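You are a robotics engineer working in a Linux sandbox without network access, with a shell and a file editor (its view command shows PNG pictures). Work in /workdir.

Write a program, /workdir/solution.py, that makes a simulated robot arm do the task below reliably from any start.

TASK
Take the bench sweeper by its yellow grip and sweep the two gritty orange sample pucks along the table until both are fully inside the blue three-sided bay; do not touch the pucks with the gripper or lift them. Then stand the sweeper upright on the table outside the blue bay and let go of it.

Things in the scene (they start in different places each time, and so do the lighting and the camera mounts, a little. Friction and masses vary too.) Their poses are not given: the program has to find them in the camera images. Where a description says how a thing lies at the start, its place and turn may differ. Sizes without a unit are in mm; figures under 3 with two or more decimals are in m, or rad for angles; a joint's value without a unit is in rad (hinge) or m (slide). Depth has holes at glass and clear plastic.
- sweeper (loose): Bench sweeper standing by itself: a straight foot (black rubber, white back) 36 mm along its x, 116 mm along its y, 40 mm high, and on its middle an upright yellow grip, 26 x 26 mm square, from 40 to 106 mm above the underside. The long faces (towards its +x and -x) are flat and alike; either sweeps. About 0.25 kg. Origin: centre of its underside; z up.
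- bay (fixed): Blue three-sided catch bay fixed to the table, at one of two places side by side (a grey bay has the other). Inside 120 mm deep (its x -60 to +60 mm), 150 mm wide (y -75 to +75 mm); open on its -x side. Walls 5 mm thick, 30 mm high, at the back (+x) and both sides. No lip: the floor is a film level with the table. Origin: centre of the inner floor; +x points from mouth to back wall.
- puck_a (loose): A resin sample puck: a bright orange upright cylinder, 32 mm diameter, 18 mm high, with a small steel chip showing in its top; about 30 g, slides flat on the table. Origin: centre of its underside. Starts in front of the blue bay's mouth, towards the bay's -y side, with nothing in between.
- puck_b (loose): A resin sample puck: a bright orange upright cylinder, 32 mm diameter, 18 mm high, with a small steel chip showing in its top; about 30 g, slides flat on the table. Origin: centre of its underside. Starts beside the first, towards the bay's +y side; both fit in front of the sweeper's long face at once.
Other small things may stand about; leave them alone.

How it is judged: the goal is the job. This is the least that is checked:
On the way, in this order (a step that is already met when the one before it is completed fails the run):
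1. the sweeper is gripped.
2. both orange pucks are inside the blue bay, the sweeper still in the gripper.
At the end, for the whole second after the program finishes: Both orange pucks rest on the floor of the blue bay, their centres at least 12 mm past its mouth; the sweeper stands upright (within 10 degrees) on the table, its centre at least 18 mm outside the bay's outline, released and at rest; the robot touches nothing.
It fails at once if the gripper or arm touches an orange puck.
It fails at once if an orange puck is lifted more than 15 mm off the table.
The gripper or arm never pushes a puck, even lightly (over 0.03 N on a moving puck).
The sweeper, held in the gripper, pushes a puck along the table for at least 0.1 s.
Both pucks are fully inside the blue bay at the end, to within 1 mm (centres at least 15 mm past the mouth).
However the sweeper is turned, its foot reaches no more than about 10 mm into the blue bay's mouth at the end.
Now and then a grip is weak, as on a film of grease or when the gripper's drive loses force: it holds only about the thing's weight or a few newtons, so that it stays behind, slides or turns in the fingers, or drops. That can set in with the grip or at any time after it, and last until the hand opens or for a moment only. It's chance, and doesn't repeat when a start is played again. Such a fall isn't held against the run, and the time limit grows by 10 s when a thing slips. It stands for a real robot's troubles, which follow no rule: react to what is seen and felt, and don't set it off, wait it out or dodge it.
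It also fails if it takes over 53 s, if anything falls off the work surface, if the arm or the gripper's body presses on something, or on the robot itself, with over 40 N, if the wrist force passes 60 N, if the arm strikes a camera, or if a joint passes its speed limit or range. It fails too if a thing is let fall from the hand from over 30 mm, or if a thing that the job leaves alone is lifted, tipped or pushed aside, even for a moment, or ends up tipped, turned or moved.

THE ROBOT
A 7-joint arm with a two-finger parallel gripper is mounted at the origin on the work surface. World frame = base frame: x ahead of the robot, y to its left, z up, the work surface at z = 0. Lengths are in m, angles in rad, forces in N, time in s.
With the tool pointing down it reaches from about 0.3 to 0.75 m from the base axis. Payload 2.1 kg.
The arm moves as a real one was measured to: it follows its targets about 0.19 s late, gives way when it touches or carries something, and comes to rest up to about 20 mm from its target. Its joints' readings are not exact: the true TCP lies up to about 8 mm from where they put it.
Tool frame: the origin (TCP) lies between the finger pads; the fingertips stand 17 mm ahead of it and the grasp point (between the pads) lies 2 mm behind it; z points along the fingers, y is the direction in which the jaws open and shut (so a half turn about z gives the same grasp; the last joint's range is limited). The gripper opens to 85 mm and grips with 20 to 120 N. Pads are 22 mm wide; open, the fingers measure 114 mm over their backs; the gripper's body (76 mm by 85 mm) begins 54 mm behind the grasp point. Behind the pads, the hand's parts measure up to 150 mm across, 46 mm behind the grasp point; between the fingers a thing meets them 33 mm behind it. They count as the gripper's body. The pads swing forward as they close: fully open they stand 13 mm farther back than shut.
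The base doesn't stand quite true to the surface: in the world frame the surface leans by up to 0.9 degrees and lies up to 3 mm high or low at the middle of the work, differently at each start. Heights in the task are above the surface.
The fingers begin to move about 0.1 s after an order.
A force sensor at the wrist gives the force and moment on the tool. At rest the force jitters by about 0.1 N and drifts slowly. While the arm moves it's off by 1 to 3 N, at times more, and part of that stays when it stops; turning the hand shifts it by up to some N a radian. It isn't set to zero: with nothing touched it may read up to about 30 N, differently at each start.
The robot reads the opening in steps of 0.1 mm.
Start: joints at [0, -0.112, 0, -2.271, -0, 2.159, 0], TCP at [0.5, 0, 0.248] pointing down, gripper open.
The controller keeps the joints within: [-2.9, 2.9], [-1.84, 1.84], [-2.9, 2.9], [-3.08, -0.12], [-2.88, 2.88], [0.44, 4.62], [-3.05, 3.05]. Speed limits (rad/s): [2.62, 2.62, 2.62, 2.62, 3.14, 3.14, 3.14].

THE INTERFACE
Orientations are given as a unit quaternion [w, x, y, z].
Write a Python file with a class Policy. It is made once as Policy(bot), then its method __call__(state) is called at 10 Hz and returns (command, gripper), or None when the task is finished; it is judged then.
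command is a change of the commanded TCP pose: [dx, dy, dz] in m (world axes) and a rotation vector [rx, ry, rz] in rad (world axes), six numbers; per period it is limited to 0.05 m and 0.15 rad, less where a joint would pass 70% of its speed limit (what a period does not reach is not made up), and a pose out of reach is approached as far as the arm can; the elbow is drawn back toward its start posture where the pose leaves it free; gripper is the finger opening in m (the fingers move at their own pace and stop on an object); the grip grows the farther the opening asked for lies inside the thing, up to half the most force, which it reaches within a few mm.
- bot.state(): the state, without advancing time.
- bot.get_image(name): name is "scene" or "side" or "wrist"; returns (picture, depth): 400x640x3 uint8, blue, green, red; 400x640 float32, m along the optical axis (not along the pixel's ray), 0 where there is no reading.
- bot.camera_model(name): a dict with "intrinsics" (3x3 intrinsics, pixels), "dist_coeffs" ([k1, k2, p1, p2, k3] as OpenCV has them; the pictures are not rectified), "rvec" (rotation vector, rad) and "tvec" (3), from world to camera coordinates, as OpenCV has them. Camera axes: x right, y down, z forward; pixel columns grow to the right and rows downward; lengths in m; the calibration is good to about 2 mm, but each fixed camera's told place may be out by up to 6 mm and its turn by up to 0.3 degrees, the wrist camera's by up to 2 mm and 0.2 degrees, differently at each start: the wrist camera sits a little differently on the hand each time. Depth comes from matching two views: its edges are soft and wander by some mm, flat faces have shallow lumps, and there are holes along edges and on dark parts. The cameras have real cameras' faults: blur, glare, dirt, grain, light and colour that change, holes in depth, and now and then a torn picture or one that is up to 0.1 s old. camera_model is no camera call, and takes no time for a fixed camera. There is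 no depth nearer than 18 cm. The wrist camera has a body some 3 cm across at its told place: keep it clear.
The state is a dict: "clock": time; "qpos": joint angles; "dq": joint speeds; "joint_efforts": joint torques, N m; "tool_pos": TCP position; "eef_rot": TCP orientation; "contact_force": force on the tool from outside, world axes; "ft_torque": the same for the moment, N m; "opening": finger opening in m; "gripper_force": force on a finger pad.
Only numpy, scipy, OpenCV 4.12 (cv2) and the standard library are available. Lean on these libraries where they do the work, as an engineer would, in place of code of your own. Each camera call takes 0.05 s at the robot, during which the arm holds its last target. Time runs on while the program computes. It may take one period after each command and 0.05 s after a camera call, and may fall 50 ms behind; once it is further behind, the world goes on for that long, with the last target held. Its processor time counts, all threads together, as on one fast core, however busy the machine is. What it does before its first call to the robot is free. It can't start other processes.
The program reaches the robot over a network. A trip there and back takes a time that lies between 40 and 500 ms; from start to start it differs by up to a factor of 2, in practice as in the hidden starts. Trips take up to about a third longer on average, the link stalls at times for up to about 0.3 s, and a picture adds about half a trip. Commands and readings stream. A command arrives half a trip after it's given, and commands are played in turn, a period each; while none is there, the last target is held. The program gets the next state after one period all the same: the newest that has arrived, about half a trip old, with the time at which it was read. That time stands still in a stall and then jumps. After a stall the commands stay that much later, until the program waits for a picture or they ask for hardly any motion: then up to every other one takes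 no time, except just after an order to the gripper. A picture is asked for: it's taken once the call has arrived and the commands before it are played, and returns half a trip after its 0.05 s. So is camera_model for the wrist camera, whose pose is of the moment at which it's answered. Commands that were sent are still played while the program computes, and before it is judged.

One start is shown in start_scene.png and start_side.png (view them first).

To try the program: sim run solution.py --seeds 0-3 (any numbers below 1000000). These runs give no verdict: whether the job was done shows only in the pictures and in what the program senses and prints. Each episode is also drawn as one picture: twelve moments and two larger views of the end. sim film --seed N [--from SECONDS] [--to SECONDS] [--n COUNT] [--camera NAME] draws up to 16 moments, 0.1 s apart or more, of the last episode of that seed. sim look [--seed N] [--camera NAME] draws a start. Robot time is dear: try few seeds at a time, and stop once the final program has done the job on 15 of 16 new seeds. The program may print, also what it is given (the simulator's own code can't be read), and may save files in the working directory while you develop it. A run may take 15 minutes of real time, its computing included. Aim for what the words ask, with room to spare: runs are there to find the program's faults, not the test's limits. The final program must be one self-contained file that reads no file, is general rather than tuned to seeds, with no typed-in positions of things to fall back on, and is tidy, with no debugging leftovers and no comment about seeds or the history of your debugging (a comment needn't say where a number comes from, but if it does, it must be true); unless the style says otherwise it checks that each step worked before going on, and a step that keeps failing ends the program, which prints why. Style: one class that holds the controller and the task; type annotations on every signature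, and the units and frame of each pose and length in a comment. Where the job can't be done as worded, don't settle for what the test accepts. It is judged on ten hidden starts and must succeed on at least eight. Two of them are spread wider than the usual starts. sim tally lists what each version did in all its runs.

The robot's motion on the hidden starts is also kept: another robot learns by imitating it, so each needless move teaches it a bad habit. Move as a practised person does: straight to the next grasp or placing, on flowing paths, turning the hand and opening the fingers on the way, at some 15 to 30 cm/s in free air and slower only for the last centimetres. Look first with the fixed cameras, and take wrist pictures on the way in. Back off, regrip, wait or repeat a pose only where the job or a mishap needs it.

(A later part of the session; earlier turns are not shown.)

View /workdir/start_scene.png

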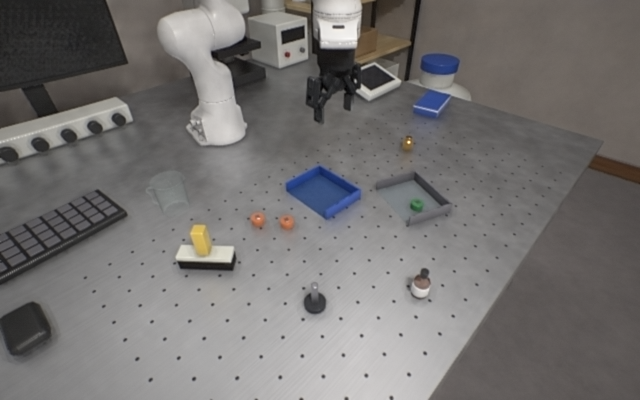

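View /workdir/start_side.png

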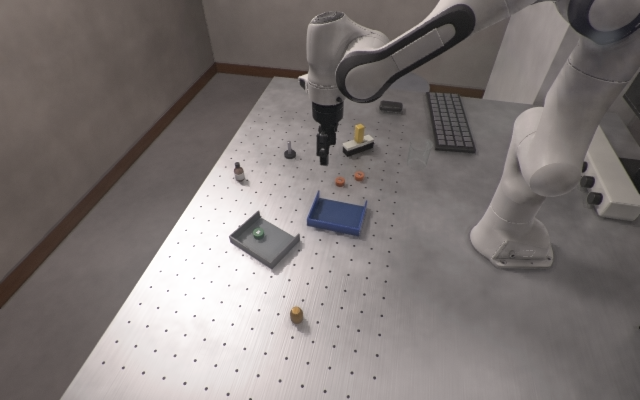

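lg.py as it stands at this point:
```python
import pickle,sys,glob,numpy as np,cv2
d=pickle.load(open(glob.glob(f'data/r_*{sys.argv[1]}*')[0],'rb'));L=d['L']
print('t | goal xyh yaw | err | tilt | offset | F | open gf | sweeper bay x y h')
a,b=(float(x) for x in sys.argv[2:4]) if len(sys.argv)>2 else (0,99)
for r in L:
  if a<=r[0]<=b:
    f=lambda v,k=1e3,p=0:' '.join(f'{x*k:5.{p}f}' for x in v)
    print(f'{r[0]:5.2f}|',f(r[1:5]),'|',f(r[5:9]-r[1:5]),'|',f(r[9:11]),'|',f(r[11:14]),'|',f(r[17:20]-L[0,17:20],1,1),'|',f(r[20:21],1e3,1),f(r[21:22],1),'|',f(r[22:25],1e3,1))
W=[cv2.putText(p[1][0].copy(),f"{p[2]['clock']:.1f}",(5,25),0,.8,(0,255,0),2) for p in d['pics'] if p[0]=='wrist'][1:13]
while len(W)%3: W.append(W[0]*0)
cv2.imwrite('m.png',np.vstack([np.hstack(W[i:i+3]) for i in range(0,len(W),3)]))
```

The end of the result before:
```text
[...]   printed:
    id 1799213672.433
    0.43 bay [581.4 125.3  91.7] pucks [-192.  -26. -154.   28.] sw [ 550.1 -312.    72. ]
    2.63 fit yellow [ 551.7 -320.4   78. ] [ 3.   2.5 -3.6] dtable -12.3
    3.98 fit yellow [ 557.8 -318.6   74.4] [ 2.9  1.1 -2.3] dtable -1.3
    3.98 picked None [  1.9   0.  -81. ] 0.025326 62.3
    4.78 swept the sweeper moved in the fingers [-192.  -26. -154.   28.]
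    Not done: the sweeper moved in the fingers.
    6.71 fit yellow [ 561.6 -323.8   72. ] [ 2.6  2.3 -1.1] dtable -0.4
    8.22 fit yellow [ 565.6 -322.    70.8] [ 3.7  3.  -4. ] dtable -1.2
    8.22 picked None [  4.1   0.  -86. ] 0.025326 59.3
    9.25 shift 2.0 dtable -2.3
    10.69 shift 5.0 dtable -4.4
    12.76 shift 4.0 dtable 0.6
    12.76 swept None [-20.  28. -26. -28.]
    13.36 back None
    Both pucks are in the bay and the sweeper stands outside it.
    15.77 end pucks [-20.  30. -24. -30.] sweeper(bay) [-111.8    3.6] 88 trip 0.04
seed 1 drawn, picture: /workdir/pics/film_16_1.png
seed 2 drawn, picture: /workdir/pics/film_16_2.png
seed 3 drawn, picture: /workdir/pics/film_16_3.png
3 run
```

```bash
cd /workdir; python3 lg.py 672.433 3 7; cp m.png m2.png; python3 lg.py 672.329
```

View /workdir/m2.png

View /workdir/pics/film_16_3.png

```text
t | goal xyh yaw | err | tilt | offset | F | open gf | sweeper bay x y h
 3.03|   555  -318    95  1298 |     3     7    40   -13 |    -0     2 |     9    -3    -1 |  -1.7   0.2   0.3 |  56.1     0 | -435.3  36.0 134.4
 3.13|   555  -318    87  1298 |     4     4    38    -2 |    -1    -1 |     8    -3    -1 |  -1.9   0.2   0.2 |  56.0     0 | -438.1  35.4 124.7
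 3.23|   555  -318    84  1298 |     4     1    28     3 |    -2    -1 |     8    -3    -1 |  -1.7  -0.4  -0.2 |  56.0     0 | -440.9  35.7 112.3
 3.33|   555  -318    84  1298 |     3    -0    16     3 |    -1     1 |     7    -2    -1 |  -1.4  -0.6  -0.4 |  56.0     0 | -442.7  36.3  99.5
 3.43|   555  -318    84  1298 |     3    -1     5     2 |    -0     3 |     7    -2    -1 |  -2.2   0.1  -0.5 |  56.0     0 | -443.4  36.9  88.8
 3.53|   555  -318    84  1298 |     2    -1    -2     2 |     1     5 |     6    -2    -1 |  -1.7   0.2  -0.9 |  56.0     0 | -443.3  37.2  82.0
 3.63|   555  -318    84  1298 |     2    -1    -4     2 |     3     5 |     5    -2     1 |  -1.5   0.1  -1.1 |  51.3     0 | -442.9  37.1  79.7
 3.73|   555  -318    84  1298 |     3    -0    -4     2 |     3     3 |     5    -1     2 |  -2.3   0.3   0.1 |  36.6     0 | -442.7  36.7  79.8
 3.98|   555  -318    87  1298 |     3    -1    -8     1 |     5    -0 |     4    -1     3 |  -0.1  -0.1  -0.3 |  25.3    62 | -441.3  35.9  -1.3
 4.08|   555  -317    97  1293 |     3    -2   -18     5 |     5    -2 |     3    -1     3 |  -1.9   0.2  -2.0 |  25.7    20 | -441.3  35.6  -1.3
 4.17|   555  -314   112  1270 |     3    -5   -33    28 |     5    -2 |     3    -1     4 |  -2.0   0.1  -1.2 |  25.9    18 | -441.3  35.6  -1.2
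 4.28|   557  -307   125  1220 |     2   -12   -45    78 |     5    -3 |     2    -1     4 |  -2.4   0.5  -2.5 |  25.9    18 | -441.4  35.3  -0.7
 4.38|   558  -296   133  1148 |     1   -23   -49   151 |     3    -9 |     1    -1     4 |  -2.6   0.1  -2.8 |  25.9    18 | -442.0  34.0   3.1
 4.47|   560  -284   136  1065 |     1   -35   -43   224 |     0   -16 |    -0    -1     4 |  -2.6   0.5  -1.9 |  25.9    13 | -441.9  32.0  12.5
 4.58|   563  -272   136   976 |     1   -44   -28   276 |     2   -20 |    -2    -1     5 |  -2.6   0.1  -1.1 |  25.7    10 | -438.9  30.2  26.5
 4.67|   565  -259   134   884 |     1   -51   -12   309 |     2   -25 |    -3    -1     4 |  -1.9  -0.7  -0.6 |  24.7    17 | -432.4  27.0  41.1
 4.78|   568  -286   133  1050 |     1   -12    -1    71 |     2   -31 |    -3    -1     4 |  -1.7  -0.4   0.3 |   8.8     0 | -420.9  22.9  51.7
 4.88|   568  -286   133  1050 |     4     4     4    -7 |     4   -31 |    -3    -1     4 |  -0.9   0.9   0.1 |   0.0     0 | -405.8  19.6  56.4
 4.97|   568  -286   133  1050 |     5    18     4   -52 |     5   -25 |    -3    -1     4 |  -1.2   3.3  -0.2 |   4.7     0 | -391.6  18.4  56.1
 5.08|   568  -286   133  1050 |     4    18     3   -21 |     6   -24 |    -3    -1     4 |  -0.0   1.2  -0.5 |  19.6     0 | -391.0  19.1  55.5
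 5.17|   568  -286   133  1050 |     0    10     3     1 |     6   -24 |    -3    -1     4 |  -1.4  -0.2  -0.3 |  34.6     0 | -399.4  23.4  55.6
 5.28|   568  -286   135  1050 |    -4     2     1     7 |     5   -24 |    -2    -1     3 |  -1.5  -0.4  -0.2 |  49.4     0 | -407.2  27.5  55.7
 5.38|   568  -286   142  1050 |    -5    -1    -5     9 |     5   -24 |    -1    -0     3 |  -1.6  -0.4  -0.2 |  64.1     0 | -410.4  29.3  55.7
 5.47|   568  -286   148  1050 |    -5    -1   -11    11 |     5   -24 |    -0     0     2 |  -1.5   0.1  -0.6 |  77.9     0 | -410.0  29.1  55.6
 5.58|   568  -286   150  1050 |    -4     0   -13    18 |     2   -22 |     0    -0     2 |  -1.3   0.4  -0.4 |  85.0     0 | -408.9  28.3  55.9
 6.08|   568  -288   150  1062 |     2     2    -2    17 |     1   -18 |    -0    -0     2 |  -1.4   0.2  -0.3 |  85.0     0 | -409.1  22.3  67.2
 6.17|   567  -294   150  1097 |     3     8    -2   -17 |     1   -17 |    -1    -1     2 |  -1.3   0.3  -0.3 |  85.0     0 | -409.1  22.4  67.2
 6.28|   566  -303   150  1154 |     4    17    -2   -74 |     1   -16 |    -1    -1     3 |  -1.3   0.3  -0.4 |  85.0     0 | -409.1  22.6  67.1
 6.38|   564  -312   150  1204 |     5    25    -2  -122 |    -1   -12 |    -1    -1     3 |  -1.4   0.9  -0.8 |  85.0     0 | -409.5  23.6  67.0
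 6.47|   564  -312   150  1204 |     3    23    -1  -112 |    -4    -6 |    -1    -1     3 |  -1.4   0.7  -0.4 |  85.0     0 | -412.0  25.4  67.8
 6.71|   564  -317   140  1222 |    -2    10    12   -57 |    -5    -1 |     0    -1     2 |  -1.7   0.1  -0.4 |  85.0     0 | -429.6  31.3  71.3
 6.81|   564  -319   128  1230 |    -4     7    24   -57 |    -5    -1 |     1    -1     1 |  -1.7  -0.2  -0.0 |  85.0     0 | -434.8  32.6  71.4
 6.91|   564  -321   117  1234 |    -3     7    35   -53 |    -5    -1 |     2    -0     1 |  -1.4   0.1   0.4 |  79.5     0 | -436.1  32.5  70.3
t | goal xyh yaw | err | tilt | offset | F | open gf | sweeper bay x y h
 0.38|   498    -5   241    14 |     2     5     1   -14 |    -0     6 |    -0     0    -0 |   0.0   0.0   0.0 |  85.4     0 | -152.2 159.2 242.1
 0.53|   497   -10   241    28 |     3    10     2   -28 |    -0     6 |    -0    -1    -0 |  -0.2   0.1   0.0 |  85.4     0 | -152.1 159.2 242.1
 0.64|   493   -23   239    62 |     7    23     3   -62 |     0     6 |    -0    -1    -0 |  -0.1   0.2   0.2 |  85.0     0 | -152.2 159.2 242.1
 0.74|   487   -40   236   110 |    12    39     6  -104 |     0     6 |    -1    -2    -0 |  -0.0   0.5   0.1 |  85.0     0 | -153.7 159.5 242.0
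 0.84|   481   -61   232   166 |    18    54     9  -143 |     1     8 |    -1    -2    -0 |   0.3   1.0   0.7 |  85.0     0 | -158.6 161.1 241.0
 0.94|   474   -82   228   223 |    22    64    11  -168 |     3    13 |    -1    -2     0 |   0.2   1.7   0.2 |  85.0     0 | -169.2 164.7 238.3
 1.03|   468  -102   223   279 |    25    69    12  -185 |     6    15 |    -2    -2     1 |   0.3   0.6   1.0 |  85.0     0 | -184.3 169.6 234.8
 1.13|   462  -123   217   335 |    27    68    13  -192 |     8    15 |    -3    -1     1 |   0.2   0.8  -0.2 |  85.0     0 | -205.0 177.2 230.3
 1.24|   455  -143   210   390 |    26    63    15  -191 |    10    13 |    -4    -1     2 |   0.8   0.4  -0.1 |  85.0     0 | -229.2 187.3 225.5
 1.34|   449  -163   202   444 |    24    61    19  -192 |    10    10 |    -5    -1     2 |   1.5   0.6   0.7 |  85.0     0 | -250.5 197.6 221.1
 1.43|   443  -182   192   496 |    23    61    25  -192 |     9     7 |    -6    -0     2 |   2.6   1.7  -0.8 |  85.0     0 | -268.6 207.2 216.9
 1.53|   438  -199   178   542 |    20    58    34  -180 |     8     3 |    -6     0     1 |   0.9   1.7   0.6 |  85.0     0 | -287.2 217.5 211.5
 1.63|   435  -209   163   569 |    15    49    42  -149 |     8    -2 |    -5     0     1 |   1.1   2.2  -0.3 |  85.0     0 | -304.8 227.9 205.3
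 1.73|   434  -212   150   576 |     7    34    48   -99 |     7    -9 |    -4     1    -1 |   1.3   2.1   0.4 |  85.0     0 | -321.3 238.4 198.0
 1.95|   432  -215   143   620 |    -4     8    29   -61 |    -1   -14 |    -2     2    -2 |   1.7   1.6   0.2 |  85.0     0 | -349.4 255.0 172.2
 2.05|   431  -218   131   645 |    -4     6    27   -73 |    -5    -6 |    -0     3    -3 |   1.2   1.9  -0.4 |  85.0     0 | -353.2 257.3 158.3
 2.15|   430  -219   119   658 |    -4     7    30   -72 |    -7     2 |     1     2    -3 |   1.8   3.0  -0.4 |  79.5     0 | -353.7 257.2 149.1
 2.26|   430  -219   107   665 |    -3     7    35   -47 |   -10     5 |     2     2    -3 |   2.3   3.2   0.6 |  64.6     0 | -354.5 256.6 141.9
 2.35|   430  -220    96   668 |    -1     6    39   -25 |   -10     3 |     2     1    -3 |   2.1   3.0   0.8 |  56.0     0 | -355.5 255.4 135.2
 2.45|   430  -220    87   669 |    -0     5    38    -7 |    -8    -0 |     2     1    -3 |   1.9   2.5   0.7 |  56.0     0 | -357.0 254.6 125.4
 2.56|   430  -220    84   669 |     0     3    29     4 |    -6    -1 |     2     0    -3 |   1.9   3.3  -0.2 |  56.0     0 | -358.6 254.6 112.6
 2.66|   430  -220    84   669 |    -0     2    16     6 |    -4     0 |     2     0    -3 |   2.0   2.7   0.6 |  56.0     0 | -359.8 254.9 100.4
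 2.76|   430  -220    84   669 |    -1     2     6     5 |    -3     4 |     2    -0    -3 |   1.7   2.5   0.3 |  56.0     0 | -360.4 255.5  89.6
 2.86|   430  -220    84   669 |    -2     1    -2     4 |    -3     8 |     3    -0    -2 |   2.0   3.0  -0.9 |  56.0     0 | -360.5 256.4  82.3
 2.96|   430  -220    84   669 |    -2     1    -5     3 |    -2    10 |     3    -1    -1 |   1.5   2.8  -0.3 |  48.9     0 | -360.4 256.9  79.4
 3.05|   430  -220    84   669 |    -2     1    -5     2 |    -1     9 |     3    -1    -0 |   1.8   2.8  -0.1 |  35.2     0 | -360.5 256.7  79.3
 3.28|   430  -220    87   669 |    -2     1    -8     0 |     1     7 |     4    -1     1 |   1.3   3.7   1.2 |  25.5    58 | -356.4 249.7  -1.0
 3.38|   431  -219    97   667 |    -3     1   -18     2 |     2     7 |     4    -2     2 |   1.0   3.8   1.5 |  25.5    59 | -356.4 249.6  -1.0
 3.48|   435  -217   112   656 |    -7    -2   -33    12 |     2     7 |     4    -2     2 |   1.5   3.3  -0.6 |  25.5    59 | -356.5 249.6  -1.0
 3.58|   445  -212   126   632 |   -17    -7   -46    36 |     2     5 |     4    -2     2 |   1.7   2.8  -3.2 |  25.5    58 | -356.9 249.2  -0.3
 3.67|   460  -204   133   597 |   -29   -16   -49    71 |    -1    -4 |     3    -2     3 |   1.2   2.5  -3.7 |  25.5    58 | -358.3 246.3   3.6
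 3.78|   478  -194   136   556 |   -40   -25   -42   112 |    -0   -12 |     1    -2     4 |   1.4   2.6  -3.2 |  25.5    58 | -358.5 240.3  13.8
 3.88|   496  -185   135   512 |   -50   -31   -27   138 |     3   -17 |    -0    -2     6 |   1.1   1.9  -2.6 |  25.5    58 | -356.0 231.1  27.8
 3.98|   515  -174   133   467 |   -57   -34   -11   153 |     5   -24 |    -1    -1     6 |   0.9   2.5  -1.9 |  25.5    58 | -350.7 218.0  41.7
 4.20|   535  -164   131   420 |   -45   -21     8   110 |     6   -31 |    -0    -2     4 |   1.0   1.6  -1.4 |  25.5    58 | -331.7 183.8  58.9
 4.30|   555  -153   130   374 |   -51   -21    11   129 |     5   -31 |     0    -3     2 |   3.0   3.2  -1.6 |  25.5    58 | -322.8 168.4  59.9
 4.40|   574  -143   128   328 |   -62   -26     9   155 |     6   -27 |     1    -5     2 |   0.8   2.2  -1.6 |  25.5    58 | -318.3 159.1  56.9
 4.51|   593  -133   126   283 |   -70   -31     8   157 |     5   -19 |     1    -5     2 |   0.3   1.4  -2.3 |  25.5    58 | -315.6 147.4  53.6
 4.61|   611  -124   125   241 |   -72   -34     7   153 |     4   -13 |     1    -5     2 |   1.2   0.8  -2.0 |  25.5    58 | -311.4 130.4  51.3
 4.71|   628  -115   122   202 |   -69   -34     7   146 |     3   -10 |     2    -5     2 |   1.7  -0.2  -2.6 |  25.5    58 | -304.9 109.5  49.2
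 4.81|   644  -106   119   165 |   -63   -31     8   141 |     3    -7 |     2    -6     2 |   1.2   1.1  -2.1 |  25.5    58 | -297.1  87.7  46.9
 4.91|   657   -99   113   134 |   -58   -28    12   134 |     3    -5 |     2    -6     2 |   1.0   1.0  -2.6 |  25.5    58 | -289.3  67.2  44.4
 5.00|   664   -96   100   119 |   -48   -23    22   114 |     3    -4 |     2    -6     3 |   0.6   0.5  -1.8 |  25.5    58 | -283.0  50.0  41.9
 5.10|   663   -91    89   119 |   -31   -20    30    78 |     2    -2 |     2    -6     3 |   1.0   1.3  -2.4 |  25.5    58 | -277.4  33.0  38.6
 5.20|   662   -80    85   119 |   -15   -25    28    48 |     1    -2 |     2    -7     3 |   1.2   1.1  -1.6 |  25.5    58 | -273.0  18.2  33.4
 5.30|   660   -68    85   119 |    -4   -32    19    29 |    -0    -1 |     2    -6     3 |   1.5   0.2  -1.5 |  25.5    58 | -269.7   8.2  24.1
 5.40|   659   -56    85   119 |    -1   -40     7    20 |     1    11 |     2    -6     4 |   0.9  -0.5  -3.2 |  25.5    58 | -265.9   5.7  11.9
 5.62|   657   -45    85   119 |     0   -35    -3     7 |    -1    25 |     3    -5     6 |   0.2  -0.4  -2.3 |  25.5    59 | -250.2   3.8   1.9
 5.72|   656   -33    85   119 |     3   -35    -3     9 |     0    24 |     3    -5     6 |   0.5   1.3  -2.8 |  25.5    59 | -238.5   1.1   1.9
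 5.82|   655   -21    85   119 |     5   -39    -3    10 |     1    24 |     2    -5     7 |   0.4   0.5  -3.0 |  25.5    59 | -230.4  -0.7   1.9
 5.92|   653    -9    85   119 |     8   -41    -3     9 |     2    22 |     2    -5     7 |   0.2   0.3  -2.9 |  25.5    59 | -221.9  -3.1   2.1
 6.02|   652     2    85   119 |    11   -45    -3     6 |     2    17 |     0    -5     8 |   0.8   0.3  -2.6 |  25.5    59 | -213.5  -5.1   1.6
 6.12|   650    14    85   119 |    12   -45    -4     4 |     2    13 |    -1    -5     9 |   0.7   0.4  -2.5 |  25.5    59 | -202.3  -6.3   0.9
 6.22|   649    26    85   119 |    12   -44    -4     3 |     1    10 |    -2    -5     9 |   0.6   0.6  -1.9 |  25.5    59 | -190.0  -6.5   0.6
 6.32|   648    37    85   119 |    11   -43    -4     3 |     0     9 |    -3    -6    10 |   0.3   0.3  -3.1 |  25.5    59 | -177.2  -5.6   0.9
 6.42|   646    49    85   119 |     9   -42    -3     3 |    -0     8 |    -3    -6    11 |   1.1   0.8  -2.4 |  25.5    59 | -163.6  -4.3   1.8
 6.52|   645    61    85   119 |     8   -43    -2     2 |    -1     8 |    -3    -6    11 |   0.3  -0.0  -2.5 |  25.5    59 | -152.7  -3.0   2.8
 6.62|   643    72    85   119 |     7   -42    -1     2 |    -1     7 |    -4    -6    11 |   0.7   0.4  -2.5 |  25.5    59 | -140.2  -1.6   3.9
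 6.72|   642    84    85   119 |     6   -43    -0     1 |    -2     6 |    -3    -6    11 |   0.3  -0.5  -2.0 |  25.5    59 | -128.7  -0.7   4.8
 6.82|   641    96    85   119 |     5   -44     0     1 |    -2     5 |    -3    -6    10 |   0.4   0.4  -3.3 |  25.5    59 | -118.0   0.0   5.2
 6.92|   639   107    85   119 |     5   -43     0     1 |    -2     4 |    -3    -5    10 |  -0.0   0.5  -2.5 |  25.5    59 | -105.1   0.5   5.4
 7.03|   638   117    85   119 |     4   -41     0     0 |    -2     3 |    -3    -5    10 |   0.2   0.1  -2.2 |  25.5    59 | -93.3   0.8   5.4
 7.12|   638   120    85   119 |     3   -32     0     0 |    -2     3 |    -3    -5    10 |   0.2   0.7  -1.8 |  25.5    59 | -81.4   0.9   5.4
 7.22|   638   120    85   119 |     1   -21     0     0 |    -2     2 |    -3    -5    10 |   0.4  -0.0  -3.0 |  25.5    59 | -69.8   1.1   5.5
 7.56|   638   117    85   119 |    -2     0     1     3 |    -2     2 |    -2    -5    10 |   0.4   0.1  -2.5 |  25.5    59 | -51.7   1.8   5.7
 7.66|   639   107    85   119 |    -3    10     1     3 |    -2     2 |    -2    -6    10 |  -0.0   0.4  -2.3 |  25.5    59 | -51.8   1.7   5.7
 7.76|   641    93    85   119 |    -5    25     1     2 |    -2     1 |    -1    -6    10 |   0.4   0.4  -2.4 |  25.5    59 | -52.0   1.6   5.7
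 7.86|   643    78    85   119 |    -6    37     1    -0 |    -3     1 |    -1    -6    10 |   0.2   1.2  -2.6 |  25.5    59 | -53.9   1.4   5.7
 7.96|   644    68    85   119 |    -6    41     1   -10 |    -4    -0 |    -1    -6     9 |   0.6   1.7  -2.3 |  25.5    59 | -60.5   0.9   5.7
 8.07|   644    65    85   119 |    -4    31     1   -20 |    -6    -1 |    -1    -6     9 |  -0.3   2.1  -2.6 |  25.5    59 | -74.1   0.2   5.7
 8.17|   644    65    83   119 |    -2    15     3   -23 |    -9    -2 |    -1    -6     9 |   0.7  -0.0  -2.5 |  25.5    59 | -90.4  -0.2   5.6
 8.27|   644    65    79   119 |     0     0     7   -23 |   -10    -2 |    -1    -6     9 |   0.2  -0.8  -2.6 |  25.5    59 | -104.9  -0.2   5.6
 8.37|   644    65    77   119 |     1    -8     8   -22 |   -10    -2 |    -1    -6     9 |   0.1  -0.9  -1.9 |  25.5    59 | -113.4   0.0   5.5
 8.46|   644    65    77   119 |     1   -10     8   -21 |   -10    -2 |    -1    -6     9 |   0.4  -0.0  -2.2 |  25.5    59 | -115.1   0.4   4.9
 8.57|   644    65    77   119 |    -0    -9     6   -20 |   -10    -3 |    -1    -6     9 |   0.2   0.4  -2.5 |  25.5    59 | -114.1   1.3   3.3
 8.67|   644    65    77   119 |    -1    -8     5   -19 |   -10    -2 |    -1    -6     9 |  -0.0   0.6  -2.5 |  25.5    59 | -113.3   2.4   1.7
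 8.76|   644    65    77   119 |    -2    -8     4   -18 |   -10    -2 |    -1    -6     9 |   0.4   0.5  -2.3 |  25.5    59 | -113.0   3.0   1.0
 8.86|   644    65    77   119 |    -2    -8     4   -18 |   -10    -2 |    -1    -6     9 |   0.2   0.3  -2.4 |  25.5    59 | -112.9   3.1   0.8
 8.96|   644    65    77   119 |    -2    -8     4   -18 |   -10    -2 |    -1    -6     9 |   0.2   0.5  -2.4 |  25.5    59 | -113.0   3.0   0.9
 9.06|   644    65    77   119 |    -2    -8     4   -18 |   -10    -2 |    -1    -6     9 |   0.2   0.4  -2.4 |  25.5    59 | -112.9   3.0   0.9
 9.17|   644    65    77   119 |    -2    -8     4   -18 |   -10    -2 |    -1    -6     9 |   0.1   0.3  -2.4 |  25.5    59 | -112.9   3.0   0.9
 9.26|   644    65    77   119 |    -2    -8     4   -18 |   -10    -3 |    -1    -6     9 |   0.6   0.6   0.7 |  31.4     0 | -112.9   2.8   1.0
 9.36|   644    65    80   119 |    -1    -8     1   -18 |    -9    -6 |    -1    -4     8 |   0.3   0.4   0.3 |  46.1     0 | -113.0   1.9   1.3
 9.46|   644    65    89   119 |    -1    -8    -8   -18 |    -9    -7 |    -1    -2     7 |   0.4   0.4  -0.0 |  61.0     0 | -113.0   1.7   1.4
 9.57|   644    65   104   119 |    -1    -8   -23   -18 |    -9    -7 |    -1    -1     6 |   0.4   0.2   0.2 |  76.1     0 | -112.9   1.6   1.4
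 9.66|   644    65   123   119 |    -1    -7   -41   -15 |    -9    -8 |    -1     0     6 |   0.1   0.0  -0.0 |  84.8     0 | -112.4   1.4   2.0
 9.77|   644    65   138   119 |     1    -6   -51   -11 |    -8   -15 |    -1     1     6 |   0.3   0.3  -0.3 |  85.0     0 | -111.1  -0.3   6.3
 9.87|   644    65   147   119 |     4    -4   -51    -8 |    -6   -24 |    -2     2     6 |   0.7   0.3  -0.7 |  85.0     0 | -109.7  -3.0  16.0
 9.97|   644    65   150   119 |     5    -3   -38    -5 |    -6   -25 |    -3     2     6 |   0.1   0.5  -0.9 |  85.0     0 | -108.5  -4.3  31.4
10.06|   644    65   150   119 |     5    -2   -22    -4 |    -6   -24 |    -4     2     6 |   1.0   0.8   0.9 |  85.0     0 | -107.8  -4.7  47.9
10.52|   644    65   150   119 |     1    -2     5    -0 |    -7   -17 |    -4     2     6 |   0.5   0.3   0.3 |  85.0     0 | -107.2  -0.8  74.6
```

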